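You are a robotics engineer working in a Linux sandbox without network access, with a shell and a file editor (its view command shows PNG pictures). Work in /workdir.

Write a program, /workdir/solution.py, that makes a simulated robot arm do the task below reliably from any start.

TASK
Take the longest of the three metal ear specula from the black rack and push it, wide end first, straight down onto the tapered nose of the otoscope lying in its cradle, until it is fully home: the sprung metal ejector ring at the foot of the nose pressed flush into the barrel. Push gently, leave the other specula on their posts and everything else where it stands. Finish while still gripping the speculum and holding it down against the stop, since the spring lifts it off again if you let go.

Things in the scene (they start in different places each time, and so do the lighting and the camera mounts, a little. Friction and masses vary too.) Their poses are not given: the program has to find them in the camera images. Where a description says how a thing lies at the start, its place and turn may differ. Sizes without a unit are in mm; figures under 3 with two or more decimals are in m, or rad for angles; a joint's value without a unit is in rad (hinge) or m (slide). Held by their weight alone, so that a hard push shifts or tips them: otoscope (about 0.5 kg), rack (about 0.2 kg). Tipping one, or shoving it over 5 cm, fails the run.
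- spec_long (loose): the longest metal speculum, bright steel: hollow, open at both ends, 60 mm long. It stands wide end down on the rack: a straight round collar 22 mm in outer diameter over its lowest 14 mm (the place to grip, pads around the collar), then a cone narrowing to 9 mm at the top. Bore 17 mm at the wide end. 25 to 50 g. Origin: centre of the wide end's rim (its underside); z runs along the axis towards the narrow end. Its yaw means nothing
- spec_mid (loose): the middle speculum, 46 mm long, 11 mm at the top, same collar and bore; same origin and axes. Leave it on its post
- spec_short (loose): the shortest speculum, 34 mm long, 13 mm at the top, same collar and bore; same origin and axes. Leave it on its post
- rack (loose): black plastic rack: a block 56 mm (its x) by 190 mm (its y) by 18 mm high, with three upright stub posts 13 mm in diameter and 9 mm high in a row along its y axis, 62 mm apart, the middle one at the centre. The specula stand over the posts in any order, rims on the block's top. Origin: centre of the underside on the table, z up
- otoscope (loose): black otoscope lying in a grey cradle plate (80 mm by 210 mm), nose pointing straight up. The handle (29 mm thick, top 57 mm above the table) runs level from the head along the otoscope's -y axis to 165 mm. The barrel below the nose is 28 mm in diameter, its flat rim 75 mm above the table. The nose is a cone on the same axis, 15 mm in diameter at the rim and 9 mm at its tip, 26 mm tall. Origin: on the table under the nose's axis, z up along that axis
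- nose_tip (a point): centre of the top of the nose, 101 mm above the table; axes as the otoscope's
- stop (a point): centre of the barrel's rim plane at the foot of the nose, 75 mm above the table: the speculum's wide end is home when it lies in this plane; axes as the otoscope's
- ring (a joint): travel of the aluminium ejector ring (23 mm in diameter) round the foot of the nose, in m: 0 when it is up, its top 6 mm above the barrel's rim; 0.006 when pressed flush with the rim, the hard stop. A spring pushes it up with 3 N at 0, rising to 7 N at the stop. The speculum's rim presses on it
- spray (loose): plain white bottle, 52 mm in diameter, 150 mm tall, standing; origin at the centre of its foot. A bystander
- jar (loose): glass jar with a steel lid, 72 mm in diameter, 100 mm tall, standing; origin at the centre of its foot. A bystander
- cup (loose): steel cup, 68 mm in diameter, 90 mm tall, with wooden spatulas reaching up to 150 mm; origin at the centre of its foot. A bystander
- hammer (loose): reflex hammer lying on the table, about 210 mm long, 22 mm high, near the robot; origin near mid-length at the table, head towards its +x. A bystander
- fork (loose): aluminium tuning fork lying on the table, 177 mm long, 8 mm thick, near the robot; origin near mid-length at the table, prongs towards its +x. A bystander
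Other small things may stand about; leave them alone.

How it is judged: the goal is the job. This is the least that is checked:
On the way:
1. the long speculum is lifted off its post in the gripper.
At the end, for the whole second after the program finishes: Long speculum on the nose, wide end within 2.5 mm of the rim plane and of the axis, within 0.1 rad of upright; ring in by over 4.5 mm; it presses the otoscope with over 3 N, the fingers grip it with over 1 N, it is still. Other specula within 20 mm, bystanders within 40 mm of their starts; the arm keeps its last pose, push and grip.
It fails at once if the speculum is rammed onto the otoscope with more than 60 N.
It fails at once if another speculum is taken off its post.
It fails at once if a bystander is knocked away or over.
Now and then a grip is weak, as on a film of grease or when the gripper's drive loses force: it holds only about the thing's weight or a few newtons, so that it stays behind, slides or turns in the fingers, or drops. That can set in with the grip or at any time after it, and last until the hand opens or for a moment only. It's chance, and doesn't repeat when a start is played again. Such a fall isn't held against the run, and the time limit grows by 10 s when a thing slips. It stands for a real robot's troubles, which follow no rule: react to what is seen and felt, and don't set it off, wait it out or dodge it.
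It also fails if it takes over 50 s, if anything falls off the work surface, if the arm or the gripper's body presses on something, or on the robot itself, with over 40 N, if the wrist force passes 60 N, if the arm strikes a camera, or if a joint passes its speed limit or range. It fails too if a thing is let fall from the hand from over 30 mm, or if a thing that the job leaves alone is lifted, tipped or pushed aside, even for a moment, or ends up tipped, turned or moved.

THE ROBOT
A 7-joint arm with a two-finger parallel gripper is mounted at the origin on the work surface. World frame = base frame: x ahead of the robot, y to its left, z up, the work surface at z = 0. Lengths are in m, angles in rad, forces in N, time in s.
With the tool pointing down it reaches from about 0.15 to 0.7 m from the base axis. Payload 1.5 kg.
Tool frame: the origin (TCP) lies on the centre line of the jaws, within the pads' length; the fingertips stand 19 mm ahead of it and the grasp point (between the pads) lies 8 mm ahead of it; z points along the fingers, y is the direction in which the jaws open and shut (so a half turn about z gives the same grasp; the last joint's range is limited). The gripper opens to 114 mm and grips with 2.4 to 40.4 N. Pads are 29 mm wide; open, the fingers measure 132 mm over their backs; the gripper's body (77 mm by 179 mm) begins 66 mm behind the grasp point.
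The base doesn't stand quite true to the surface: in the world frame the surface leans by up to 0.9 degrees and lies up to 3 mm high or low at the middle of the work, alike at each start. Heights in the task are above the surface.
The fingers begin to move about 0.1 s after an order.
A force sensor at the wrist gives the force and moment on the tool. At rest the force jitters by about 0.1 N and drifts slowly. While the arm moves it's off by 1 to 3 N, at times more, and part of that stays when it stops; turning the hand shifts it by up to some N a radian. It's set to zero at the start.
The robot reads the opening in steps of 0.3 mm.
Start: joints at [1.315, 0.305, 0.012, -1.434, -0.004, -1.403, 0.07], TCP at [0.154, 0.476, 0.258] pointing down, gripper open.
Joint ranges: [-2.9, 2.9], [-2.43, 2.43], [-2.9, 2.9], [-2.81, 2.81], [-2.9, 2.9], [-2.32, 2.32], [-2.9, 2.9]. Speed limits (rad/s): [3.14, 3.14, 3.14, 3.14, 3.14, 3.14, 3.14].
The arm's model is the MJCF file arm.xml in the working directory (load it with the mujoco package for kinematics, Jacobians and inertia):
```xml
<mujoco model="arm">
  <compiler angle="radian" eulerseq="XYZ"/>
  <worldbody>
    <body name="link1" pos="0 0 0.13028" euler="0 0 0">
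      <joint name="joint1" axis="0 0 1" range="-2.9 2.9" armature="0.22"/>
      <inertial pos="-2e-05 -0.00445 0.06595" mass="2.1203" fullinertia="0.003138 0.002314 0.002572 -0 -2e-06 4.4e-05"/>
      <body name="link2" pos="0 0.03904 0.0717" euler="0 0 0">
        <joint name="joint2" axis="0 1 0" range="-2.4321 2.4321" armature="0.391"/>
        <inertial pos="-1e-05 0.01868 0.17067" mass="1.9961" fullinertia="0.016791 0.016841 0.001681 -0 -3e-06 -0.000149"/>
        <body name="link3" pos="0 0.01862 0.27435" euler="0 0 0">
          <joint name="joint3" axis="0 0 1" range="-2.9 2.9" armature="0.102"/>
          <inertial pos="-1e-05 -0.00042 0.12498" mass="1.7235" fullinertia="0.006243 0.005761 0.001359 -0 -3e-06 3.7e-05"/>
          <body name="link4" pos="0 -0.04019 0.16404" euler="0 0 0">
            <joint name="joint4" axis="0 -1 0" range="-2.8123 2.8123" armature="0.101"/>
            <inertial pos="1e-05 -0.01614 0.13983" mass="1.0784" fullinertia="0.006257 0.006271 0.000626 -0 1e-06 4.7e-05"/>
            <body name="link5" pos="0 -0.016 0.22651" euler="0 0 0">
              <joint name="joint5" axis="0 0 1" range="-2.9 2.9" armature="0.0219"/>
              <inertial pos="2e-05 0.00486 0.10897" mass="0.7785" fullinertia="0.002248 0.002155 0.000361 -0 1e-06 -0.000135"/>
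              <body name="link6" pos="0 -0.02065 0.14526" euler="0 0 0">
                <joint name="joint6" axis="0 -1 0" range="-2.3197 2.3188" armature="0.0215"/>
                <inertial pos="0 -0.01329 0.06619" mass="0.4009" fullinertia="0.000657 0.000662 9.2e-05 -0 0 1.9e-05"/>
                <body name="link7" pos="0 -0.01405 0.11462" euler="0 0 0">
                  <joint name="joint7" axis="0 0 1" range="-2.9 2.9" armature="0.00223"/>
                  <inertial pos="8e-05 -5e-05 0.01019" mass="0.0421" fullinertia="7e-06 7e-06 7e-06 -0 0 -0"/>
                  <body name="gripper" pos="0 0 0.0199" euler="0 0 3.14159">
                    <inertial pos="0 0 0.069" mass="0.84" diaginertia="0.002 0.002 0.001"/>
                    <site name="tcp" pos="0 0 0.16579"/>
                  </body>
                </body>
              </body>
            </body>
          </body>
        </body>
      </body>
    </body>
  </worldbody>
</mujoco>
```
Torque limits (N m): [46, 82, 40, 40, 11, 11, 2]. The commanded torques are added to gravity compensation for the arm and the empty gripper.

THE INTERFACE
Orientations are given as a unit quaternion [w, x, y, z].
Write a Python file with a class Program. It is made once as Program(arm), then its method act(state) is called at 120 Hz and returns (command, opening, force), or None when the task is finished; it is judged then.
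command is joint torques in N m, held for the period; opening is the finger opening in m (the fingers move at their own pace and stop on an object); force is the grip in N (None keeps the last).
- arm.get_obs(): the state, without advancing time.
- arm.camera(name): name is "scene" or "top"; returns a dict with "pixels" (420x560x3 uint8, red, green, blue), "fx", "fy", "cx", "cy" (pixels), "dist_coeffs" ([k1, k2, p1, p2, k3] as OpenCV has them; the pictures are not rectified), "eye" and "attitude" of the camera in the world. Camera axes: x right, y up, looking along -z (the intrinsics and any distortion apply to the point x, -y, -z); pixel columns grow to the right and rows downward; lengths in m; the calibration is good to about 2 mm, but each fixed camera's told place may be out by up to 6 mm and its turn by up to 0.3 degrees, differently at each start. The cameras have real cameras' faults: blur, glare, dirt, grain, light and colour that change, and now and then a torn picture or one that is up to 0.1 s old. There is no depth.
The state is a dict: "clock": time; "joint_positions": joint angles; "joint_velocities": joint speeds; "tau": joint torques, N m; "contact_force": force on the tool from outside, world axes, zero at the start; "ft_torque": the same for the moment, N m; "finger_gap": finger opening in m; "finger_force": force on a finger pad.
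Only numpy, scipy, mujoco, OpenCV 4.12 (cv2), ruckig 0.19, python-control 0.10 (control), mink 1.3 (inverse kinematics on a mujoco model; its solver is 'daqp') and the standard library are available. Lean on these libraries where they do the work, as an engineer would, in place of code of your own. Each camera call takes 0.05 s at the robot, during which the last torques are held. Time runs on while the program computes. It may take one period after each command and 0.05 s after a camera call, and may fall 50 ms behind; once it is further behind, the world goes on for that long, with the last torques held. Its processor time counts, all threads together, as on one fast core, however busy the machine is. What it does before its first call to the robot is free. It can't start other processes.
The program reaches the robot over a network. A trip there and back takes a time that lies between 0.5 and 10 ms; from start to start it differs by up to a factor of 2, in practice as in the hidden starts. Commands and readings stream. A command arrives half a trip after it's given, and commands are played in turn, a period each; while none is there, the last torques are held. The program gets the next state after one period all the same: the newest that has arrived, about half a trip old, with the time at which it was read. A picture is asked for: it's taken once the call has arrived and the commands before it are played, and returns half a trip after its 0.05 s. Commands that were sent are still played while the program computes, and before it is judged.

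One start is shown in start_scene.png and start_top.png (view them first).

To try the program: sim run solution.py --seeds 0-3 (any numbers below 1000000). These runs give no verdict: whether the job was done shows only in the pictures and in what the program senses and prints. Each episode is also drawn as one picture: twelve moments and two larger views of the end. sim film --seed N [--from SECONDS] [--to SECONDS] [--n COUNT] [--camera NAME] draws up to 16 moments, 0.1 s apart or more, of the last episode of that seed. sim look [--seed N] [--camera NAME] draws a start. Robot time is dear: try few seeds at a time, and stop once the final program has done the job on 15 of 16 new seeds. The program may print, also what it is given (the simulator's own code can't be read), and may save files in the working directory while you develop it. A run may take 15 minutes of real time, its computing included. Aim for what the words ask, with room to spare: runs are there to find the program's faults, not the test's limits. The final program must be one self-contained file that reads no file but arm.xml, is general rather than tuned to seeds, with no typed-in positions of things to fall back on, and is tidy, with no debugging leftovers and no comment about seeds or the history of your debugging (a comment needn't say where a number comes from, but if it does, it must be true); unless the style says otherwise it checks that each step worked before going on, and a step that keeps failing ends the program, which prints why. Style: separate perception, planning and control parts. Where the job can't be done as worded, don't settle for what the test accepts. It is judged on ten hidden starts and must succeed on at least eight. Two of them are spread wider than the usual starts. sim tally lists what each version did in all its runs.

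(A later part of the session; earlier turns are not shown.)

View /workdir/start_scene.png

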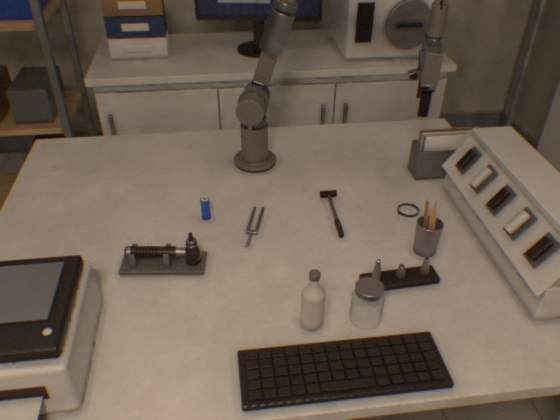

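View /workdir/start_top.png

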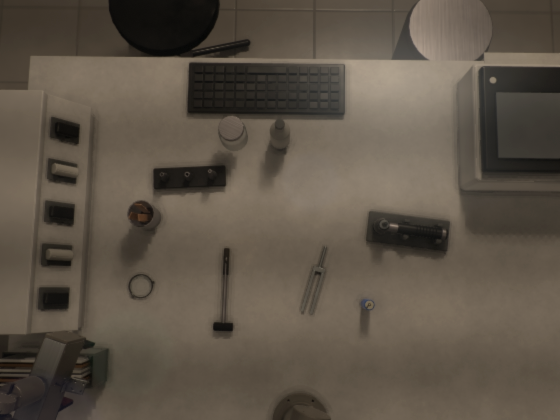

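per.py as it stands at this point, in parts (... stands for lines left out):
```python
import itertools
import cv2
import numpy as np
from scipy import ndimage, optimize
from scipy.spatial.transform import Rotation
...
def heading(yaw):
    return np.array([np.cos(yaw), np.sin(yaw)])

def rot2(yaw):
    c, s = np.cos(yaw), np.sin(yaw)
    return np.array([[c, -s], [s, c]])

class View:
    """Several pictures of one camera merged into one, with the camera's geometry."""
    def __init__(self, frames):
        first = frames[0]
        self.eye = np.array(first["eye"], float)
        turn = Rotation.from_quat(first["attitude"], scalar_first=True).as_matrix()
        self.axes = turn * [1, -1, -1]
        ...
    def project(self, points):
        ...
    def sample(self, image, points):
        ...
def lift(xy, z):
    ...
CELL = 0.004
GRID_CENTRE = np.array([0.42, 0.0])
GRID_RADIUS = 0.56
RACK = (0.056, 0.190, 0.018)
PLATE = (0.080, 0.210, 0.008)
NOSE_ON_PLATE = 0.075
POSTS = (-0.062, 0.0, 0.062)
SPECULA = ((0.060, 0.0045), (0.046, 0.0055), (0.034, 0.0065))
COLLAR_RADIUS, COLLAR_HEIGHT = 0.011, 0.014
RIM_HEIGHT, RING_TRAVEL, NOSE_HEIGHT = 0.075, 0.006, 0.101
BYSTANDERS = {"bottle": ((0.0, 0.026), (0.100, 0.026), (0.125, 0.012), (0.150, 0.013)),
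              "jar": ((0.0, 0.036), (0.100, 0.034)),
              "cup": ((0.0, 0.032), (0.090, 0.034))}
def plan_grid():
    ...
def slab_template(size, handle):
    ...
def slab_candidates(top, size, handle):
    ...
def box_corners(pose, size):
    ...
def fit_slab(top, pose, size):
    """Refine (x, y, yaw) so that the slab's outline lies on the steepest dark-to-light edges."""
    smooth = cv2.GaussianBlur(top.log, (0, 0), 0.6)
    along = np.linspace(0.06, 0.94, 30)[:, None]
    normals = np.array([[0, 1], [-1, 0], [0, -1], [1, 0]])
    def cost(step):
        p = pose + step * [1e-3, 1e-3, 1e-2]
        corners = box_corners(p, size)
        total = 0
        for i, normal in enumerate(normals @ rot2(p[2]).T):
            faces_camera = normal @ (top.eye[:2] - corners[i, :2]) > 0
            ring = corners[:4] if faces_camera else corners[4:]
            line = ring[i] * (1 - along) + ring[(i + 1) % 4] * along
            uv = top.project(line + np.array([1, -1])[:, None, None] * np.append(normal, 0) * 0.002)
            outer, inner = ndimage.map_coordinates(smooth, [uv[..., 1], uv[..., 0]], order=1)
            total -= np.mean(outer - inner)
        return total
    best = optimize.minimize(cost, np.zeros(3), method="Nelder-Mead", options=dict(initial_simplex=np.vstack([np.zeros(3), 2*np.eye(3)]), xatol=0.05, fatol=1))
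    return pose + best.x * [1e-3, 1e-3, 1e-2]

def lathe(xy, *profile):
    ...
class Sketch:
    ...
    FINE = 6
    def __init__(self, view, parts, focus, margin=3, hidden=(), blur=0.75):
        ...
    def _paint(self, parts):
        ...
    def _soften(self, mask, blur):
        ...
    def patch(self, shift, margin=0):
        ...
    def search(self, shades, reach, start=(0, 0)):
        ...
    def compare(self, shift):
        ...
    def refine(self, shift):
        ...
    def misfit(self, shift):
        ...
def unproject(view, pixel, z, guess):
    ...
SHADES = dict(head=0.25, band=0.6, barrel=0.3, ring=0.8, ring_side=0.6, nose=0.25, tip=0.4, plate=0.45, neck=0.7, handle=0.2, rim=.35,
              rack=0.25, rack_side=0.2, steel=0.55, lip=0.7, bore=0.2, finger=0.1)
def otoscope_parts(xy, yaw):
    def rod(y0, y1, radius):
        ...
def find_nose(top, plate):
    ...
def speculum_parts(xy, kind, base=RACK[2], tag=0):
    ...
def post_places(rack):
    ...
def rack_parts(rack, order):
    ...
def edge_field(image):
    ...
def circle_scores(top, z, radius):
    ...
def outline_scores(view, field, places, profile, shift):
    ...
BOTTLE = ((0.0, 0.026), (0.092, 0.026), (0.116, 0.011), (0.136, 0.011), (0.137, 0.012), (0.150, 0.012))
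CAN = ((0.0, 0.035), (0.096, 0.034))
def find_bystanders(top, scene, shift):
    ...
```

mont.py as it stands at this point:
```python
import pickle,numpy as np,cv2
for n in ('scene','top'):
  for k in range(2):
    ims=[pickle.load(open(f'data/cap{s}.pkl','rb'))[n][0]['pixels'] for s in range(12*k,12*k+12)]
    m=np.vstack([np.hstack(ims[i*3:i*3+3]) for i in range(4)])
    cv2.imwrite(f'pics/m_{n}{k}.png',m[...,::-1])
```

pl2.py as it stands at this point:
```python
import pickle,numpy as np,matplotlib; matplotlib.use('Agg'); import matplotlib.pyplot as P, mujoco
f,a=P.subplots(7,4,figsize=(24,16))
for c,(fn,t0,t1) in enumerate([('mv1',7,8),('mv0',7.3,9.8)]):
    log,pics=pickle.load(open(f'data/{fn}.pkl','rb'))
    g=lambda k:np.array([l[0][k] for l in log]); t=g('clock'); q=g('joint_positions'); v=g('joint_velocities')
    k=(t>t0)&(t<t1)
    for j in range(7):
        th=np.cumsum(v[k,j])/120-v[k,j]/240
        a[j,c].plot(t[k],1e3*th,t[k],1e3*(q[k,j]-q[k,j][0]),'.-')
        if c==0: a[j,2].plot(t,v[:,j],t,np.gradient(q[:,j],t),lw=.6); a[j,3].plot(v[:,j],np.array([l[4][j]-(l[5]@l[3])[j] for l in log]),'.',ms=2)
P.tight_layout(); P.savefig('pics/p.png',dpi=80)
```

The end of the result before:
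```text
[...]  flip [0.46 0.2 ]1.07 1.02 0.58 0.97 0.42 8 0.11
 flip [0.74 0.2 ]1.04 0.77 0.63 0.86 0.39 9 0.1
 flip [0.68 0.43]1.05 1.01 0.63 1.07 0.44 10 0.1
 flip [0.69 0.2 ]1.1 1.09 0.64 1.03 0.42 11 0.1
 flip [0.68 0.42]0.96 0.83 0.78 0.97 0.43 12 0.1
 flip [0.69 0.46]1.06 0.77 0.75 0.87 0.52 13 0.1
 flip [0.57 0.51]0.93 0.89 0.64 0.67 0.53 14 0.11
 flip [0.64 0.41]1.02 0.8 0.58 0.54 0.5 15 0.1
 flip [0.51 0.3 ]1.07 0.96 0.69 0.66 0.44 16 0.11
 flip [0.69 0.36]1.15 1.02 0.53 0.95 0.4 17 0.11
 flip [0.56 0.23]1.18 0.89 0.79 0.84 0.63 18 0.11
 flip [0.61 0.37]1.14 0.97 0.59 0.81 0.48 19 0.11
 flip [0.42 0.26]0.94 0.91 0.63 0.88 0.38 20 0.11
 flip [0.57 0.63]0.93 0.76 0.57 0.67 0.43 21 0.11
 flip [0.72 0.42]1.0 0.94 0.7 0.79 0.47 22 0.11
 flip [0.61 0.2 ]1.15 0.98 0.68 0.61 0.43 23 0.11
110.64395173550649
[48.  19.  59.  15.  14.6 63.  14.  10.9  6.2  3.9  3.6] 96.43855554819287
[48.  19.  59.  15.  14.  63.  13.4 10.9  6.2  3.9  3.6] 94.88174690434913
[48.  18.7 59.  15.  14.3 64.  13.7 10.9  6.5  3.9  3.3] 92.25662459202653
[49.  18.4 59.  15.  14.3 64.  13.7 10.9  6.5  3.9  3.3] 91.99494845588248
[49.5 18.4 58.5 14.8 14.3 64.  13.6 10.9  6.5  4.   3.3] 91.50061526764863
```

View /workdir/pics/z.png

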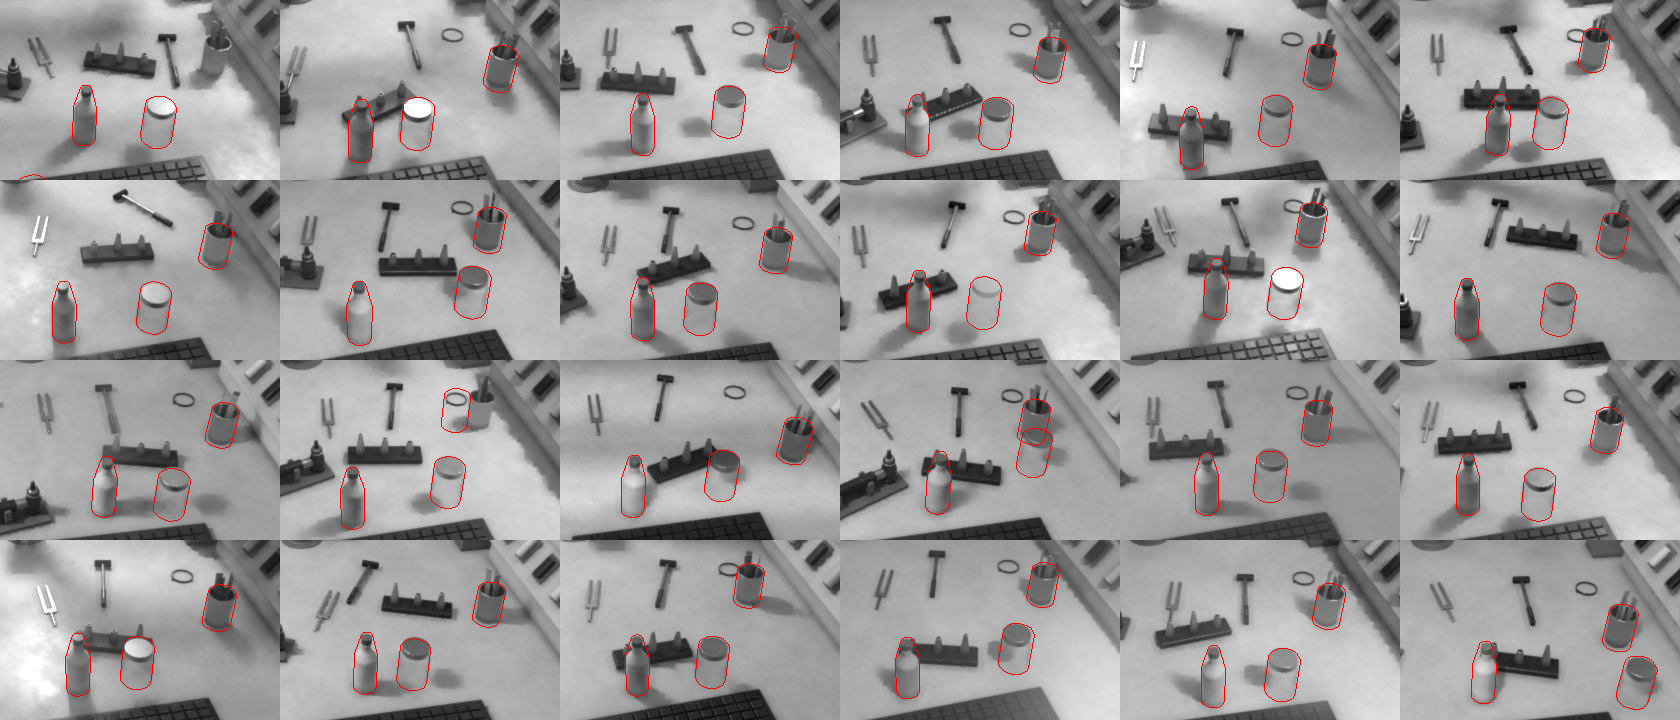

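```bash
cd /workdir; cat > solution.py <<'E'
"""Fit the longest ear speculum onto the otoscope's nose and hold it home.

The top camera finds the things. The cameras' told poses are too coarse for the fit, so at each
work site the hand shows its fingers to the scene camera and feels for the height; together these
place the site in the arm's own coordinates. Contact moves are guided by the wrist force.
"""
import itertools
from collections import deque
from dataclasses import dataclass

import cv2
import mink
import mujoco
import numpy as np
import ruckig
from scipy import ndimage, optimize
from scipy.spatial.transform import Rotation

cv2.setNumThreads(1)

# Shapes, in m. A profile lists the (height, radius) sections of an upright round thing.
RACK = (0.056, 0.190, 0.018)
POSTS = (-0.062, 0.0, 0.062)
SPECULA = ((0.060, 0.0045), (0.046, 0.0055), (0.034, 0.0065))  # length, tip radius
LONG = 0
COLLAR_RADIUS, COLLAR_HEIGHT = 0.011, 0.014
PLATE = (0.080, 0.210, 0.008)
NOSE_ON_PLATE = 0.075
RIM_HEIGHT, RING_HEIGHT, NOSE_HEIGHT = 0.075, 0.081, 0.101
JAR = ((0.0, 0.036), (0.099, 0.034))
CUP = ((0.0, 0.031), (0.090, 0.034))
BOTTLE = ((0.0, 0.026), (0.092, 0.026), (0.116, 0.011), (0.136, 0.011), (0.137, 0.012), (0.150, 0.012))
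FINGERTIP = 0.019  # ahead of the TCP
FINGER_WIDTH, FINGER_THICKNESS, FINGER_LENGTH = 0.029, 0.009, 0.077
PERIOD = 1 / 120


class Failure(Exception):
    """A step that cannot be made to work."""


def heading(yaw):
    return np.array([np.cos(yaw), np.sin(yaw)])


def rot2(yaw):
    return np.column_stack([heading(yaw), heading(yaw + np.pi / 2)])


def lift(xy, z):
    """Plane points with a height added."""
    xy = np.asarray(xy, float)
    return np.concatenate([xy, np.broadcast_to(z, xy.shape[:-1])[..., None]], -1)


# ---------------------------------------------------------------------------------------------
# Perception
# ---------------------------------------------------------------------------------------------

GAMMA = 2.2
CELL = 0.004  # of the plan view in which things are searched for
PLAN_CENTRE, PLAN_RADIUS = np.array([0.42, 0.0]), 0.56
SHADES = dict(head=0.25, band=0.6, barrel=0.3, rim=0.35, ring=0.7, ring_top=0.8, nose=0.25, tip=0.4,
              plate=0.45, neck=0.7, handle=0.2, rack=0.25, rack_side=0.2, steel=0.55, lip=0.7,
              bore=0.2, finger=0.1)  # usual brightness of each surface, the table being 1


class View:
    """Several pictures of one camera merged into one, with the camera's geometry."""

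    def __init__(self, frames):
        first = frames[0]
        self.eye = np.array(first["eye"], float)
        self.axes = Rotation.from_quat(first["attitude"], scalar_first=True).as_matrix() * [1, -1, -1]
        self.focal = np.array([first["fx"], first["fy"]])
        self.centre = np.array([first["cx"], first["cy"]])
        self.distortion = np.array(first["dist_coeffs"], float)
        greys = [cv2.cvtColor(f["pixels"].astype(np.float32), cv2.COLOR_RGB2GRAY) for f in frames]
        self.grey = np.median([g / max(g.mean(), 1) for g in greys], axis=0).astype(np.float32)
        self.light = self.grey ** GAMMA
        self.log = np.log(self.grey + 0.08)

    def project(self, points):
        local = (np.asarray(points, float) - self.eye) @ self.axes
        x, y = local[..., 0] / local[..., 2], local[..., 1] / local[..., 2]
        k1, k2, p1, p2, k3 = self.distortion
        r2 = x * x + y * y
        radial = 1 + r2 * (k1 + r2 * (k2 + r2 * k3))
        return np.stack([x * radial + 2 * p1 * x * y + p2 * (r2 + 2 * x * x),
                         y * radial + p1 * (r2 + 2 * y * y) + 2 * p2 * x * y], -1) * self.focal + self.centre

    def unproject(self, pixel, z):
        """The (x, y) at height z that is seen at this pixel."""
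        matrix = np.vstack([np.column_stack([np.diag(self.focal), self.centre]), [0, 0, 1]])
        ray = self.axes @ np.append(cv2.undistortPoints(np.array([[pixel]], float), matrix, self.distortion), 1)
        return (self.eye + ray * (z - self.eye[2]) / ray[2])[:2]

    def plan(self, z):
        """The log picture redrawn on the plan grid at height z."""
        pixels = self.project(lift(plan_grid(), z)).astype(np.float32)
        return cv2.remap(self.log, pixels, None, cv2.INTER_CUBIC, borderMode=cv2.BORDER_REPLICATE)


def plan_grid():
    steps = np.arange(-PLAN_RADIUS, PLAN_RADIUS, CELL)
    return np.stack(np.meshgrid(steps, steps, indexing="ij"), -1) + PLAN_CENTRE


class Sketch:
    """Convex solids drawn as a camera would see them, for matching against its picture.

    The parts are (surface, points), painted in turn. Only pixels on or near the solids in `focus`,
    and not on those in `hidden`, count. A shift is how far, in pixels, the picture lies off the sketch.
    """
    FINE = 6
    BLUR = 0.65

    def __init__(self, view, parts, focus, margin=3, hidden=()):
        self.view = view
        outline = view.project(np.vstack(focus))
        self.corner = np.floor(outline.min(0)).astype(int) - margin - 2
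        self.size = np.ceil(outline.max(0)).astype(int) + margin + 3 - self.corner
        self.surfaces = list(dict.fromkeys(surface for surface, _ in parts))
        labels = self._paint([(self.surfaces.index(surface) + 1, points) for surface, points in parts])
        self.layers = [self._shrink(cv2.GaussianBlur(np.float32(labels == i + 1), (0, 0), self.BLUR * self.FINE))
                       for i in range(len(self.surfaces))]
        self.region = self._around(focus, margin) & ~self._around(hidden, 2)

    def _paint(self, parts):
        canvas = np.zeros(self.size[::-1] * self.FINE, np.uint8)
        for label, points in parts:
            pixels = (self.view.project(points) - self.corner + 0.5) * self.FINE - 0.5
            cv2.fillConvexPoly(canvas, cv2.convexHull(np.round(pixels * 16).astype(np.int32)), label, shift=4)
        return canvas

    def _shrink(self, fine):
        return cv2.resize(np.float32(fine), tuple(self.size), interpolation=cv2.INTER_AREA)

    def _around(self, solids, margin):
        mask = np.uint8(self._shrink(self._paint([(1, points) for points in solids])) > 0)
        return cv2.dilate(mask, cv2.getStructuringElement(cv2.MORPH_ELLIPSE, (2 * margin + 1,) * 2)) > 0

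    def patch(self, image, shift, margin=0):
        warp = np.column_stack([np.eye(2), self.corner + shift - margin])
        return cv2.warpAffine(image, warp, tuple(self.size + 2 * margin),
                              flags=cv2.INTER_CUBIC | cv2.WARP_INVERSE_MAP, borderMode=cv2.BORDER_REPLICATE)

    def search(self, reach, start=(0, 0), image=None):
        """The best correlation of the sketch, in its usual shades, with the picture, and its whole-pixel shift."""
        template = 1 + sum((SHADES[s] - 1) * layer for s, layer in zip(self.surfaces, self.layers))
        start = np.round(start)
        patch = self.patch(self.view.grey if image is None else image, start, reach)
        scores = cv2.matchTemplate(patch, template, cv2.TM_CCOEFF_NORMED, mask=np.float32(self.region))
        _, best, _, where = cv2.minMaxLoc(np.nan_to_num(scores, posinf=0, neginf=0))
        return best, start + where - reach

    def compare(self, shift, backdrop=None):
        """Fit each surface's brightness robustly; returns residuals, weights, regressors and the fitted picture."""
        rows, cols = np.indices(self.region.shape)
        layers = [np.ones(rows.shape), rows / len(rows), cols / len(rows), *self.layers]
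        if backdrop is not None:
            layers.append(self.patch(backdrop.light, shift) * (1 - sum(self.layers)))
        layers = np.stack(layers, -1)
        design, seen = layers[self.region], self.patch(self.view.light, shift)[self.region]
        seen = seen / (0.25 * seen.std() + 1e-6)
        weight = np.ones(len(seen))
        for _ in range(3):
            weighted = design.T * weight
            shades = np.linalg.solve(weighted @ design + 1e-4 * np.eye(len(weighted)), weighted @ seen)
            residual = seen - design @ shades
            weight = 1 / (1 + residual ** 2)
        return residual, weight, design, layers @ shades

    def refine(self, shift, backdrop=None):
        """The shift to a fraction of a pixel."""
        shift = np.array(shift, float)
        for _ in range(12):
            residual, weight, design, fitted = self.compare(shift, backdrop)
            slopes = [-slope[self.region] for slope in np.gradient(fitted)[::-1]]
            root = np.sqrt(weight)
            step = np.linalg.lstsq(np.column_stack([*slopes, design]) * root[:, None], residual * root, rcond=1e-6)[0][:2]
            shift += np.clip(0.8 * step, -0.5, 0.5)
            if np.abs(step).max() < 0.02:
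                break
        return shift

    def misfit(self, shift):
        return np.log1p(self.compare(shift)[0] ** 2).sum()


def lathe(xy, *profile):
    """Points on an upright solid of revolution."""
    circle = heading(np.linspace(0, 2 * np.pi, 28, endpoint=False)).T
    return np.vstack([lift(xy + radius * circle, z) for z, radius in profile])


def slab_corners(pose, size):
    """The four lower, then the four upper corners of a block lying at (x, y, yaw)."""
    corners = np.array([[1, 1], [-1, 1], [-1, -1], [1, -1]]) * size[:2] / 2 @ rot2(pose[2]).T + pose[:2]
    return np.vstack([lift(corners, 0.0), lift(corners, size[2])])


def otoscope_parts(xy, yaw):
    def rod(start, end, radius):
        across, up = radius * heading(np.linspace(0, 2 * np.pi, 12, endpoint=False))
        return np.vstack([lift(np.column_stack([across, np.full(12, y)]) @ rot2(yaw).T + xy, 0.0425 + up)
                          for y in (start, end)])

    return [("plate", slab_corners(np.append(xy - rot2(yaw) @ [0, NOSE_ON_PLATE], yaw), PLATE)),
            ("neck", rod(-0.015, -0.042, 0.011)),
            ("neck", rod(-0.150, -0.162, 0.012)),
            ("handle", rod(-0.042, -0.150, 0.0145)),
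            ("head", lathe(xy, (0.010, 0.020), (0.0495, 0.0184), (0.0585, 0.0148))),
            ("band", lathe(xy, (0.0585, 0.0143), (0.064, 0.0143))),
            ("barrel", lathe(xy, (0.064, 0.0137), (RIM_HEIGHT, 0.0137))),
            ("rim", lathe(xy, (RIM_HEIGHT, 0.0137))),
            ("ring", lathe(xy, (RIM_HEIGHT, 0.011), (RING_HEIGHT, 0.011))),
            ("ring_top", lathe(xy, (RING_HEIGHT, 0.011))),
            ("nose", lathe(xy, (RING_HEIGHT, 0.0065), (NOSE_HEIGHT, 0.0041))),
            ("tip", lathe(xy, (NOSE_HEIGHT, 0.0041)))]


def speculum_parts(xy, base, kind):
    length, tip = SPECULA[kind]
    return [("steel", lathe(xy, (base, COLLAR_RADIUS), (base + COLLAR_HEIGHT, COLLAR_RADIUS), (base + length, tip))),
            ("lip", lathe(xy, (base + length, tip))),
            ("bore", lathe(xy, (base + length, tip - 0.002)))]


def post_place(rack, post):
    return rack[:2] + rot2(rack[2]) @ [0, POSTS[post]]


def rack_parts(rack, order):
    corners = slab_corners(rack, RACK)
    parts = [("rack_side", corners), ("rack", corners[4:])]
    for post, kind in enumerate(order):
        parts += speculum_parts(post_place(rack, post), RACK[2], kind)
    return parts


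def finger_solids(tip, turn, gap, length):
    """The last `length` of each finger."""
    return [np.array(list(itertools.product((-FINGER_WIDTH / 2, FINGER_WIDTH / 2),
                                            (side * gap / 2, side * (gap / 2 + FINGER_THICKNESS)),
                                            (-length, 0)))) @ turn.T + tip for side in (1, -1)]


def solids(parts):
    return [points for _, points in parts]


def slab_candidates(top, size, with_handle):
    """The likeliest poses (x, y, yaw) of a dark block of this size in the top view, best first."""
    plan = cv2.GaussianBlur(top.plan(0.012), (0, 0), 0.8)
    w, l = round(size[0] / 2 / CELL), round(size[1] / 2 / CELL)
    template = np.full((2 * w + 1, 2 * l + 1), -1, np.float32)
    if with_handle:
        template[w - 3:w + 4, 5:-5] = -1.8
    template = cv2.GaussianBlur(np.pad(template, 3), (0, 0), 1.0)
    middle = np.full(2, PLAN_RADIUS / CELL)
    found = []
    for yaw in np.radians(np.arange(-90, 90, 3)):
        turn = rot2(yaw)
        warp = np.column_stack([turn, middle - turn @ middle])[::-1, [1, 0, 2]]
        turned = cv2.warpAffine(plan, warp, plan.shape, flags=cv2.INTER_LINEAR | cv2.WARP_INVERSE_MAP,
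                                borderMode=cv2.BORDER_REPLICATE)
        across, along = (np.clip(slope / 0.08, -1, 1) for slope in np.gradient(turned))
        sides, ends = cv2.blur(across, (2 * l - 1, 1)), cv2.blur(along, (1, 2 * w - 1))
        edges = [np.roll(sides, -w, 0), -np.roll(sides, w, 0), np.roll(ends, -l, 1), -np.roll(ends, l, 1)]
        likeness = np.pad(cv2.matchTemplate(turned, template, cv2.TM_CCOEFF_NORMED), [(w + 3,) * 2, (l + 3,) * 2])
        scores = np.prod(np.maximum(edges, 0), 0) ** 0.25 * likeness
        for _ in range(3):
            _, score, _, cell = cv2.minMaxLoc(scores)
            found.append((score, np.append(turn @ (cell[::-1] - middle) * CELL + PLAN_CENTRE, yaw)))
            cv2.circle(scores, cell, 20, 0, -1)
    distinct = []
    for _, pose in sorted(found, key=lambda f: -f[0]):
        if all(np.linalg.norm(pose[:2] - other[:2]) > 0.06 for other in distinct):
            distinct.append(pose)
    return [fit_slab(top, pose, size) for pose in distinct[:3]]


def fit_slab(top, pose, size):
    """Refine a block's pose so that its outline lies on the steepest dark-to-light edges."""
    smooth = cv2.GaussianBlur(top.log, (0, 0), 0.6)
    share = np.linspace(0.06, 0.94, 30)[:, None]
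    units = np.array([0.001, 0.001, 0.01])

    def cost(step):
        trial = pose + step * units
        corners = slab_corners(trial, size)
        total = 0
        for i in range(4):
            normal = np.append(heading(trial[2] + (i + 1) * np.pi / 2), 0)
            ring = corners[:4] if normal @ (top.eye - corners[i]) > 0 else corners[4:]
            line = ring[i] * (1 - share) + ring[(i + 1) % 4] * share
            pixels = top.project([line + 0.002 * normal, line - 0.002 * normal])
            outer, inner = ndimage.map_coordinates(smooth, [pixels[..., 1], pixels[..., 0]], order=1)
            total += np.mean(inner - outer)
        return total

    options = dict(initial_simplex=np.vstack([np.zeros(3), 2 * np.eye(3)]), xatol=0.05, fatol=1)
    return pose + optimize.minimize(cost, np.zeros(3), method="Nelder-Mead", options=options).x * units


def find_otoscope(top, scene):
    """The nose's (x, y) by the top camera, the otoscope's yaw, and its shift in the scene view."""
    options = []
    for plate, flip in itertools.product(slab_candidates(top, PLATE, True), (0, np.pi)):
        yaw = plate[2] + flip
        xy = plate[:2] + rot2(yaw) @ [0, NOSE_ON_PLATE]
        parts = otoscope_parts(xy, yaw)
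        above, top_shift = Sketch(top, parts, solids(parts[1:])).search(6)
        aside, scene_shift = Sketch(scene, parts, solids(parts[1:])).search(14)
        options.append((above + aside, xy, yaw, top_shift, scene_shift))
    score, xy, yaw, top_shift, scene_shift = max(options, key=lambda o: o[0])
    if score < 1.0:
        raise Failure("the otoscope is not to be seen")

    def head_shift(view, lowest, margin, start):
        focus = lathe(xy, (lowest, 0.015), (RIM_HEIGHT, 0.014), (NOSE_HEIGHT, 0.0045))
        sketch = Sketch(view, otoscope_parts(xy, yaw), [focus], margin)
        return sketch.refine(sketch.search(3, start)[1])

    ring = lift(xy, RING_HEIGHT)
    nose = top.unproject(top.project(ring) + head_shift(top, RIM_HEIGHT, 1, top_shift), RING_HEIGHT)
    pixel = scene.project(ring) + head_shift(scene, 0.058, 3, scene_shift)
    return nose, yaw, pixel - scene.project(lift(nose, RING_HEIGHT))


def edge_field(image):
    """Edge direction as a complex number of twice its angle, whose size nears 1 on any clear edge."""
    down, right = np.gradient(cv2.GaussianBlur(image, (0, 0), 0.7))
    return (down + 1j * right) ** 2 / (down ** 2 + right ** 2 + 0.012 ** 2)


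def circle_scores(top, z, radius):
    """For each place of the plan grid, how well a level circle about it lies along edges."""
    field = edge_field(top.plan(z))
    steps = np.arange(-12, 13) * CELL
    offset = steps[:, None] + 1j * steps
    band = np.exp(-0.5 * ((abs(offset) - radius) / 0.002) ** 2)
    kernel = band * np.exp(2j * np.angle(offset)) / band.sum()
    return cv2.filter2D(field.real, -1, kernel.real) + cv2.filter2D(field.imag, -1, kernel.imag)


def outline_scores(view, places, profile, shift):
    """For each place, how well the sides and the top of an upright round thing lie along edges."""
    field = edge_field(view.log)
    z = np.linspace(0.015, profile[-1][0] - 0.003, 16)
    radius = np.interp(z, *zip(*profile))[:, None]
    sight = places - view.eye[:2]
    side = (sight[:, ::-1] * [-1, 1] / np.linalg.norm(sight, axis=1, keepdims=True))[:, None]
    curves = [lift(places[:, None] + sign * radius * side, z) for sign in (1, -1)]
    curves.append(lift(places, 0.0)[:, None] + lathe(np.zeros(2), profile[-1])[::2])
    scores = []
    for curve in curves:
        pixels = np.float32(view.project(curve) + shift)
        tangent = np.gradient(pixels[..., 1] + 1j * pixels[..., 0], axis=1)
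        real, imag = (cv2.remap(part, pixels, None, cv2.INTER_LINEAR) for part in (field.real, field.imag))
        scores.append((-(real + 1j * imag) * tangent.conj() / tangent).real.mean(1))
    return (np.sum(scores, 0) + np.min(scores, 0)) / 4


def find_bystanders(top, scene, shift):
    """(place, profile) of the jar, the cup and the bottle."""
    grid = plan_grid()
    near = np.linalg.norm(grid, axis=-1) < 0.9
    found = []
    for profile, circles in ((JAR, JAR[1:]), (CUP, CUP[1:]), (BOTTLE, (BOTTLE[1], BOTTLE[-1]))):
        above = cv2.dilate(np.mean([circle_scores(top, *circle) for circle in circles], 0), np.ones((3, 3)))
        likely = near & (above > np.quantile(above, 0.88))
        for xy, _ in found:
            likely &= np.linalg.norm(grid - xy, axis=-1) > 0.055
        scores = outline_scores(scene, grid[likely], profile, shift) + 0.5 * above[likely]
        found.append((grid[likely][scores.argmax()], profile))
    return found


def bystander_solids(bystanders):
    return [lathe(xy, *pair) for xy, profile in bystanders for pair in itertools.pairwise(profile)]


def find_rack(top, scene, shift, nose, hidden):
    """The rack's pose by the top camera, the long speculum's post, and the rack's shift in the scene view."""
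    poses = [pose for pose in slab_candidates(top, RACK, False) if np.linalg.norm(pose[:2] - nose) > 0.1]
    if not poses:
        raise Failure("the rack is not to be seen")
    rack = poses[0]
    focus = solids(rack_parts(rack, [LONG] * 3))
    orders = list(itertools.permutations(range(3)))
    aside = [Sketch(scene, rack_parts(rack, order), focus, hidden=hidden) for order in orders]
    score, shift = max((sketch.search(4, shift) for sketch in aside), key=lambda found: found[0])
    if score < 0.4:
        raise Failure("the two cameras do not agree on the rack")
    shifts = [sketch.refine(shift) for sketch in aside]
    above = [Sketch(top, rack_parts(rack, order), focus[2:], margin=1) for order in orders]
    misfits = [side.misfit(at) + 0.5 * plan.misfit(plan.refine((0, 0)))
               for side, at, plan in zip(aside, shifts, above)]
    best = int(np.argmin(misfits))
    return rack, orders[best].index(LONG), shifts[best]


@dataclass
class Site:
    """A place of work: the axis of a thing, and the height of the table under it."""
    seen: np.ndarray  # (x, y) by the top camera
    level: float  # height above the table of the point that `pixel` shows
    pixel: np.ndarray  # in the scene view
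    floor: float = 0.0
    hand_shift: np.ndarray = None  # of the fingers in the scene view, when near this site
    xy: np.ndarray = None  # in the arm's coordinates

    def locate(self, scene):
        self.xy = scene.unproject(self.pixel - self.hand_shift, self.floor + self.level)


class Survey:
    """What the cameras show at the start."""

    def __init__(self, top, scene):
        self.top, self.scene = top, scene
        nose, self.otoscope_yaw, shift = find_otoscope(top, scene)
        self.nose = Site(nose, RING_HEIGHT, scene.project(lift(nose, RING_HEIGHT)) + shift)
        self.bystanders = find_bystanders(top, scene, shift)
        self.hidden = bystander_solids(self.bystanders)
        self.rack, post, shift = find_rack(top, scene, shift, nose, self.hidden)
        place = post_place(self.rack, post)
        self.post = Site(place, RACK[2], scene.project(lift(place, RACK[2])) + shift)

    def hand_shift(self, view, tip, turn, gap):
        """How far the fingers appear off their computed place in a new scene view; None if they are not seen."""
        parts = [("finger", solid) for solid in finger_solids(tip, turn, gap, FINGER_LENGTH)]
        sketch = Sketch(view, parts, finger_solids(tip, turn, gap, 0.030))
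        score, shift = sketch.search(12, image=np.exp(np.minimum(view.log - self.scene.log, 0.2)))
        return sketch.refine(shift, self.scene) if score > 0.6 else None


# ---------------------------------------------------------------------------------------------
# Planning
# ---------------------------------------------------------------------------------------------

HAND_OUTLINE = (((0.0, 0.0), (0.039, 0.090)), ((-0.045, 0.0), (0.045, 0.030)))  # body, camera: centre, half size


def hand_clearance(xy, yaw, bystanders):
    """The least level distance between the gripper's body at this pose and a bystander."""
    return min(np.linalg.norm(np.maximum(abs((place - xy) @ rot2(yaw) - centre) - half, 0)) - profile[0][1]
               for place, profile in bystanders for centre, half in np.array(HAND_OUTLINE))


def choose_yaw(survey, xy):
    """A hand yaw that keeps clear of the bystanders and shows both fingers to the scene camera."""
    sight = survey.scene.eye[:2] - xy
    facing = np.arctan2(sight[1], sight[0])
    return max(facing + np.radians(np.arange(-90, 90, 5)),
               key=lambda yaw: min(hand_clearance(xy, yaw, survey.bystanders), 0.025) - 0.006 * abs(yaw - facing))


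def hand_turn(yaw, pitch):
    """The tool's axes: pointing down, then pitched about the jaws' line and yawed."""
    return Rotation.from_euler("ZY", [yaw, pitch]).as_matrix() * [1, -1, -1]


class Planner:
    """Smooth motion of the hand's pose (fingertip x, y, z, yaw, pitch), turned into joint motion."""

    def __init__(self, model, joints):
        self.configuration = mink.Configuration(model, joints)
        self.hand = mink.FrameTask("tcp", "site", position_cost=1.0, orientation_cost=0.3)
        self.elbow = mink.PostureTask(model, cost=np.eye(7)[2])
        self.elbow.set_target(np.zeros(7))
        self.limits = [mink.ConfigurationLimit(model)]
        start = self.configuration.get_transform_frame_to_world("tcp", "site")
        turn = start.rotation().as_matrix()
        self.generator = ruckig.Ruckig(5, PERIOD)
        self.input, self.output = ruckig.InputParameter(5), ruckig.OutputParameter(5)
        self.input.current_position = [*(start.translation() + FINGERTIP * turn[:, 2]), np.arctan2(turn[1, 0], turn[0, 0]), 0]
        self.input.synchronization = ruckig.Synchronization.Phase
        self.arrived = False
        self.aim(self.pose, 0.1)
        self.joints, self.speeds = self._solve(6), np.zeros(7)

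    @property
    def pose(self):
        return np.array(self.input.current_position)

    def aim(self, pose, speed):
        """Head for a pose in a straight line."""
        self.input.control_interface = ruckig.ControlInterface.Position
        self.input.target_position, self.input.target_velocity = list(pose), [0.0] * 5
        self.input.max_velocity = [speed] * 3 + [1.2, 0.9]
        acceleration = min(0.2 + 3 * speed, 1.2)
        self.input.max_acceleration = [acceleration] * 3 + [3.0, 2.0]
        self.input.max_jerk = [7 * acceleration] * 3 + [20.0, 12.0]
        self.arrived = False

    def glide(self, velocity):
        """Move at a velocity (x, y, z) until told otherwise."""
        self.input.control_interface = ruckig.ControlInterface.Velocity
        self.input.target_velocity = [*velocity, 0.0, 0.0]
        self.input.max_acceleration = [0.6] * 3 + [3.0, 2.0]
        self.input.max_jerk = [15.0] * 3 + [20.0, 12.0]

    def step(self):
        """Joint positions, speeds and accelerations for the next period."""
        self.arrived = self.generator.update(self.input, self.output) == ruckig.Result.Finished
        self.output.pass_to_input(self.input)
        joints = self._solve(2)
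        speeds = (joints - self.joints) / PERIOD
        accelerations = (speeds - self.speeds) / PERIOD
        self.joints, self.speeds = joints, speeds
        return joints, speeds, accelerations

    def _solve(self, rounds):
        pose = self.pose
        turn = hand_turn(*pose[3:])
        self.hand.set_target(mink.SE3.from_rotation_and_translation(mink.SO3.from_matrix(turn), pose[:3] - FINGERTIP * turn[:, 2]))
        for _ in range(rounds):
            velocity = mink.solve_ik(self.configuration, [self.hand, self.elbow], PERIOD, "daqp", damping=1e-4, limits=self.limits)
            self.configuration.integrate_inplace(velocity, PERIOD)
        return self.configuration.q.copy()


# ---------------------------------------------------------------------------------------------
# Control
# ---------------------------------------------------------------------------------------------

class Servo:
    """Joint servo for gears with friction, spring and play.

    Angles are read at the links and speeds at the motors. Shoulder and elbow, which gravity keeps
    on one side of their play, are servoed at the link; the others at the motor, since feeding back
    a link that floats in its play makes it hunt.
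    """
    STIFFNESS = np.array([220, 0, 70, 60, 26, 22, 1.5])
    DAMPING = np.array([12, 11.7, 4.2, 3.0, 1.2, 1.1, 0.07])
    LOADED = np.ix_([1, 3], [1, 3])
    PLAY = 0.003 * np.array([1, 0, 1, 0, 1, 1, 0])
    SPEED_SCALE = np.array([0.985, 0.98, 0.97, 0.97, 0.9, 0.9, 0.84])
    DRY_FRICTION = np.array([1.0, 1.3, 0.85, 0.8, 0.27, 0.27, 0.06])
    LOAD_FRICTION = 0.145
    VISCOUS_FRICTION = np.array([1.2, 1.0, 0.8, 0.6, 0.4, 0.5, 0.18])
    TORQUE_LIMITS = np.array([46, 82, 40, 40, 11, 11, 2])

    def __init__(self, model, state):
        self.model, self.data = model, mujoco.MjData(model)
        self.clock, self.joints = state["clock"], state["joint_positions"]
        self.link_speeds, self.motor_speeds, self.slack, self.integral = np.zeros((4, 7))

    def read(self, state):
        """Take in a state; returns the fingertip point and the tool's axes."""
        elapsed = state["clock"] - self.clock
        if elapsed > 0:
            motor_speeds = state["joint_velocities"] / self.SPEED_SCALE
            self.link_speeds = (state["joint_positions"] - self.joints) / elapsed
            drift = (motor_speeds + self.motor_speeds) / 2 - self.link_speeds - 1.5 * self.slack
            self.slack = np.clip(self.slack + drift * PERIOD, -self.PLAY, self.PLAY)
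            self.clock, self.joints, self.motor_speeds = state["clock"], state["joint_positions"], motor_speeds
        self.data.qpos[:] = self.joints
        mujoco.mj_forward(self.model, self.data)
        turn = self.data.site("tcp").xmat.reshape(3, 3).copy()
        return self.data.site("tcp").xpos + FINGERTIP * turn[:, 2], turn

    def torques(self, joints, speeds, accelerations):
        inertia = np.zeros((7, 7))
        for row, unit in zip(inertia, np.eye(7)):
            mujoco.mj_mulM(self.model, self.data, row, unit)
        stiffness, link_damping = np.diag(self.STIFFNESS), np.zeros((7, 7))
        stiffness[self.LOADED] += 400 * inertia[self.LOADED]
        link_damping[self.LOADED] = 28 * (inertia - np.diag(self.model.dof_armature))[self.LOADED]
        friction = self.DRY_FRICTION + self.LOAD_FRICTION * abs(self.data.qfrc_bias)
        error = joints - self.joints - self.slack
        self.integral = np.clip(self.integral + stiffness @ error * PERIOD, -0.4 * friction, 0.4 * friction)
        torques = (inertia @ accelerations + stiffness @ error + self.integral
                   + self.DAMPING * (speeds - self.motor_speeds) + link_damping @ (speeds - self.link_speeds)
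                   + 0.92 * friction * np.tanh((speeds + 3.5 * error) / 0.0025) + self.VISCOUS_FRICTION * speeds)
        return np.clip(torques, -self.TORQUE_LIMITS, self.TORQUE_LIMITS)


class Robot:
    """The arm's senses and basic moves. Moves are generators that yield once a period."""

    def __init__(self, arm, model):
        self.arm = arm
        state = arm.get_obs()
        self.servo = Servo(model, state)
        self.planner = Planner(model, state["joint_positions"])
        self.opening, self.grip = state["finger_gap"], 10.0
        self.resting = False
        self.wrenches = deque(maxlen=24)
        self.zero = np.zeros(6)
        self.sense(state)

    def sense(self, state):
        self.clock, self.gap = state["clock"], state["finger_gap"]
        self.tip, self.turn = self.servo.read(state)
        self.wrenches.append(np.concatenate([state["contact_force"], state["ft_torque"]]))

    def command(self):
        torques = np.zeros(7) if self.resting else self.servo.torques(*self.planner.step())
        return torques, self.opening, self.grip

    def wrench(self, samples):
        return np.mean(list(self.wrenches)[-samples:], 0) - self.zero

    @property
    def force(self):
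        return self.wrench(5)[:3]

    def wait(self, seconds):
        for _ in range(round(seconds / PERIOD)):
            yield

    def move(self, xy=None, z=None, yaw=None, pitch=None, speed=0.2):
        """Go straight to a pose; what is not given stays as it is."""
        pose = self.planner.pose
        for index, value in ((slice(2), xy), (2, z), (3, yaw), (4, pitch)):
            if value is not None:
                pose[index] = value
        self.planner.aim(pose, speed)
        while not self.planner.arrived:
            yield

    def halt(self):
        self.planner.glide(np.zeros(3))
        yield
        while not self.planner.arrived:
            yield

    def tare(self):
        yield from self.wait(0.3)
        self.zero = np.mean(self.wrenches, 0)

    def look(self, camera, count=3):
        """Take pictures while the gears' friction holds the arm still."""
        yield from self.wait(0.25)
        self.resting = True
        yield from self.wait(0.1)
        view = View([self.arm.camera(camera) for _ in range(count)])
        self.sense(self.arm.get_obs())
        self.resting = False
        return view

    def give_way(self):
        """The level velocity that eases a sideways load on the hand."""
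        side = self.force[:2]
        size = np.linalg.norm(side) + 1e-9
        return side / size * np.clip(0.003 * (size - 1.0), 0, 0.008)

    def lower(self, z, speed=0.012, limit=2.5, yielding=False):
        """Go down to height z or until something pushes back; returns whether something did."""
        while self.force[2] < limit and self.planner.pose[2] > z:
            self.planner.glide([*(self.give_way() if yielding else (0, 0)), -speed])
            yield
        touched = self.force[2] >= limit
        yield from self.halt()
        return touched


# ---------------------------------------------------------------------------------------------
# The job
# ---------------------------------------------------------------------------------------------

TRAVEL_HEIGHT = 0.175  # of the fingertips, above every bystander
OPENING = 0.044
GRIP_HEIGHT = 0.004  # of the fingertips above the speculum's rim
GRIP_FORCE, PUSH_FORCE = 30.0, 12.0


class Program:
    def __init__(self, arm):
        self.robot = Robot(arm, mujoco.MjModel.from_xml_path("arm.xml"))
        self.steps = self.job()

    def act(self, state):
        self.robot.sense(state)
        try:
            next(self.steps)
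        except StopIteration:
            return None
        except Failure as failure:
            print(f"Giving up: {failure}.")
            return None
        return self.robot.command()

    def job(self):
        robot = self.robot
        top = yield from robot.look("top", 5)
        scene = yield from robot.look("scene", 5)
        self.survey = survey = Survey(top, scene)
        self.yaw = choose_yaw(survey, survey.post.seen)
        yield from self.measure_nose()
        yield from self.measure_post()
        yield from self.grasp(survey.post, RACK[2])
        yield from robot.move(z=survey.post.floor + 0.040, speed=0.05)
        yield from robot.move(z=survey.post.floor + TRAVEL_HEIGHT, speed=0.3)
        yield from robot.move(survey.nose.xy, speed=0.4)
        yield from self.insert()

    def show_hand(self, site, xy, height):
        """Hover over a site and measure where the scene camera sees the fingers."""
        robot = self.robot
        robot.opening = OPENING
        yield from robot.move(xy, site.floor + TRAVEL_HEIGHT, self.yaw, speed=0.45)
        for rise in (0.0, 0.015, 0.030):
            yield from robot.move(z=site.floor + height + rise)
            view = yield from robot.look("scene")
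            site.hand_shift = self.survey.hand_shift(view, robot.tip, robot.turn, robot.gap)
            if site.hand_shift is not None:
                site.locate(self.survey.scene)
                return
        raise Failure("the scene camera does not show the fingers")

    def feel_floor(self, site, height, doubt, what):
        """Touch a face at a known height above the table, and so fix the site in the arm's coordinates."""
        robot = self.robot
        yield from robot.tare()
        if not (yield from robot.lower(site.floor + height - doubt)):
            raise Failure(f"the fingers did not meet the {what}")
        yield from robot.wait(0.1)
        site.floor = robot.tip[2] - height
        site.locate(self.survey.scene)

    def measure_nose(self):
        robot, nose = self.robot, self.survey.nose
        yield from self.show_hand(nose, nose.seen, NOSE_HEIGHT + 0.025)
        robot.opening = 0.0
        yield from robot.move(nose.xy, NOSE_HEIGHT + 0.013, speed=0.05)
        yield from self.feel_floor(nose, NOSE_HEIGHT, 0.013, "nose")
        yield from robot.move(z=nose.floor + TRAVEL_HEIGHT)

    def measure_post(self):
        robot, nose, post = self.robot, self.survey.nose, self.survey.post
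        post.floor = nose.floor
        xy = post.seen + nose.xy - nose.seen
        yield from self.show_hand(post, xy, RACK[2] + SPECULA[LONG][0] + 0.020)
        yield from robot.move((xy + post.xy) / 2)
        yield from robot.move(z=post.floor + RACK[2] + 0.010, speed=0.1)
        yield from self.feel_floor(post, RACK[2], 0.012, "rack")

    def grasp(self, site, base):
        robot = self.robot
        yield from robot.move(z=site.floor + base + GRIP_HEIGHT, speed=0.05)
        yield from robot.move(site.xy, speed=0.03)
        robot.opening, robot.grip = 0.030, 5.0
        yield from robot.tare()
        for robot.opening in np.linspace(0.030, 0.016, 70):
            robot.planner.glide([*robot.give_way(), 0])
            yield
        robot.opening, robot.grip = 0.0, GRIP_FORCE
        for _ in robot.wait(0.35):
            robot.planner.glide([*robot.give_way(), 0])
            yield
        yield from robot.halt()

    def insert(self):
        robot, nose = self.robot, self.survey.nose
        yield from robot.move(z=nose.floor + NOSE_HEIGHT + GRIP_HEIGHT + 0.005)
        yield from robot.look("scene")
        yield from robot.tare()
        blocked = yield from robot.lower(nose.floor + NOSE_HEIGHT + GRIP_HEIGHT - 0.004, yielding=True)
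        if blocked:
            raise Failure("blocked")
        for _ in robot.wait(4.0):
            robot.planner.glide([*robot.give_way(), np.clip(0.0015 * (robot.force[2] - PUSH_FORCE), -0.010, 0.005)])
            yield
E
cat > dev.py <<'E'
import sys,time,pickle,numpy as np
sys.path.insert(0,'/workdir')
exec(open('/workdir/solution.py').read())
Base=Program
class Spy:
    def __init__(s,arm): s.arm=arm; s.pics=[]
    def get_obs(s): return s.arm.get_obs()
    def camera(s,n):
        c=s.arm.camera(n); s.pics.append((n,s.arm.get_obs(),c)); return c
class Program(Base):
    def __init__(s,arm):
        s.spy=Spy(arm); s.log=[]; s.last=None; super().__init__(s.spy)
    def act(s,st):
        try: r=super().act(st)
        except Exception:
            import traceback; print(traceback.format_exc()); r=None
        R=s.robot; names=[]; g=s.steps
        while g is not None and hasattr(g,'gi_code'): names.append(g.gi_code.co_name); g=g.gi_yieldfrom
        s.log.append(dict(t=st['clock'],tip=R.tip.copy(),ref=R.planner.pose,w=R.wrenches[-1]-R.zero,gap=R.gap,ff=st['finger_force'],q=st['joint_positions'],ph='/'.join(names[1:])))
        if r is None:
            sv=getattr(s,'survey',None); S={}
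            if sv:
                for n in ('nose','post'):
                    x=getattr(sv,n); S[n]=vars(x)
                    if x.xy is not None: print(n,'seen',x.seen.round(3),'d',((x.xy-x.seen)*1e3).round(1),'floor',round(x.floor*1e3,1),'shift',x.hand_shift.round(2))
                if sv.nose.xy is not None: print('yaw',round(s.yaw,2),'clear',round(hand_clearance(sv.post.seen,s.yaw,sv.bystanders),3),'end',((R.tip-lift(sv.nose.xy,sv.nose.floor+RIM_HEIGHT))*1e3).round(1),'F',R.wrench(20)[:3].round(1),'gap',round(R.gap*1e3,1))
            fn='/workdir/data/run_%d.pkl'%time.time_ns(); pickle.dump((s.log,s.spy.pics,S),open(fn,'wb')); print(fn)
        return r
E
cat > t4.py <<'E'
from solution import *
import pickle,time
for s in range(24):
    d=pickle.load(open(f'data/cap{s}.pkl','rb')); t0=time.time(); sv=Survey(View(d['top']),View(d['scene']))
    k=int(round((sv.post.seen-sv.rack[:2])@rot2(sv.rack[2])[:,1]/.062))+1
    y=choose_yaw(sv,sv.post.seen)
    truth=[1,0,1,0,0,1,1,2,1,0,1,2,0,0,1,1,0,2,2,0,1,2,1,2]
    print(s,k==truth[s],sv.nose.seen.round(3),round(sv.otoscope_yaw,2),[b[0].round(2).tolist() for b in sv.bystanders],round(y,2),round(hand_clearance(sv.post.seen,y,sv.bystanders),3),round(time.time()-t0,2))
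E
python t4.py
cat > pr.py <<'E'
import pickle,sys,numpy as np,matplotlib; matplotlib.use('Agg'); import matplotlib.pyplot as P
log,pics,S=pickle.load(open(f'data/run{sys.argv[1]}.pkl','rb'))
t0,t1=(map(float,sys.argv[2:4])) if len(sys.argv)>2 else (0,99)
log=[l for l in log if t0<=l['t']<=t1]
g=lambda k:np.array([l[k] for l in log]); t=g('t')
f,a=P.subplots(6,1,figsize=(20,14),sharex=True)
a[0].plot(t,g('tip')[:,2]*1e3); a[1].plot(t,(g('tip')-g('ref')[:,:3])*1e3); a[1].set_ylim(-4,4); a[2].plot(t,g('w')[:,:3]); a[3].plot(t,g('w')[:,3:]); a[4].plot(t,g('gap').clip(0,.05)*1e3,t,g('ff'))
a[5].plot(t,((g('tip')[:,:2]-S['nose']['xy'])*1e3).clip(-8,8),t,((g('tip')[:,2]-S['nose']['floor']-.075)*1e3).clip(-8,12))
p=None
for l in log:
    if l['ph']!=p: p=l['ph']; a[0].text(l['t'],a[0].get_ylim()[0],p[-28:],rotation=90,fontsize=8)
for x in a: x.grid()
P.tight_layout(); P.savefig('pics/p.png',dpi=85)
E
```

```text
0 True [ 0.492 -0.071] -0.48 [[0.71, 0.23], [0.51, 0.45], [0.69, 0.07]] -0.31 0.121 0.74
1 True [ 0.552 -0.089] -0.22 [[0.7, 0.19], [0.54, 0.47], [0.72, 0.06]] 0.1 0.027 0.73
2 True [ 0.462 -0.102] -0.15 [[0.7, 0.24], [0.5, 0.45], [0.72, 0.04]] -0.19 0.122 0.73
3 True [ 0.615 -0.073] 0.43 [[0.73, 0.2], [0.52, 0.42], [0.72, 0.02]] -0.21 0.036 0.75
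4 True [ 0.569 -0.178] 0.2 [[0.52, 0.42], [0.68, 0.25], [0.72, 0.04]] -0.11 0.046 0.71
5 True [ 0.647 -0.105] 0.05 [[0.7, 0.21], [0.45, 0.41], [0.71, 0.09]] -0.28 0.04 0.73
6 True [ 0.626 -0.183] 0.13 [[0.72, 0.22], [0.52, 0.46], [0.71, 0.02]] -0.31 0.135 0.7
7 True [ 0.525 -0.059] -0.33 [[0.5, 0.41], [0.7, 0.28], [0.74, 0.02]] -0.41 0.041 0.71
8 True [ 0.557 -0.114] 0.41 [[0.52, 0.42], [0.7, 0.17], [0.7, 0.04]] -0.27 0.114 0.74
9 True [ 0.637 -0.12 ] -0.22 [[0.7, 0.21], [0.47, 0.43], [0.69, 0.06]] 0.28 0.025 0.76
10 True [ 0.442 -0.027] 0.35 [[0.72, 0.25], [0.47, 0.41], [0.69, 0.1]] -0.28 0.074 0.72
11 True [ 0.656 -0.113] -0.29 [[0.7, 0.23], [0.46, 0.46], [0.7, 0.02]] 0.65 0.029 0.73
12 True [ 0.699 -0.058] 0.16 [[0.51, 0.45], [0.72, 0.25], [0.71, 0.1]] -0.29 0.089 0.72
13 True [ 0.56  -0.026] 0.28 [[0.7, 0.26], [0.45, 0.44], [0.73, 0.03]] -0.21 0.111 0.72
14 True [ 0.679 -0.175] 0.39 [[0.7, 0.25], [0.6, 0.47], [0.72, 0.04]] 0.18 0.027 0.75
15 True [0.614 0.005] 0.41 [[0.5, 0.41], [0.62, 0.36], [0.71, 0.1]] -0.36 0.049 0.75
16 True [ 0.561 -0.152] 0.45 [[0.52, 0.38], [0.68, 0.2], [0.7, 0.05]] -0.11 0.131 0.72
17 True [ 0.562 -0.139] -0.34 [[0.54, 0.42], [0.72, 0.18], [0.68, 0.03]] -0.28 0.151 0.71
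18 True [ 0.528 -0.183] -0.37 [[0.54, 0.43], [0.7, 0.18], [0.7, 0.04]] -0.35 0.038 0.72
19 True [ 0.544 -0.114] -0.45 [[0.51, 0.44], [0.69, 0.19], [0.7, 0.07]] -0.3 0.12 0.7
20 True [ 0.444 -0.276] -0.03 [[0.72, 0.21], [0.47, 0.41], [0.72, 0.04]] -0.0 0.028 0.72
21 True [ 0.566 -0.18 ] -0.07 [[0.5, 0.45], [0.7, 0.29], [0.72, 0.03]] 0.59 0.025 0.71
22 True [ 0.456 -0.139] -0.31 [[0.73, 0.22], [0.51, 0.41], [0.73, 0.06]] -0.17 0.147 0.73
23 True [ 0.554 -0.17 ] -0.48 [[0.56, 0.41], [0.75, 0.37], [0.7, 0.04]] -0.36 0.059 0.77
```

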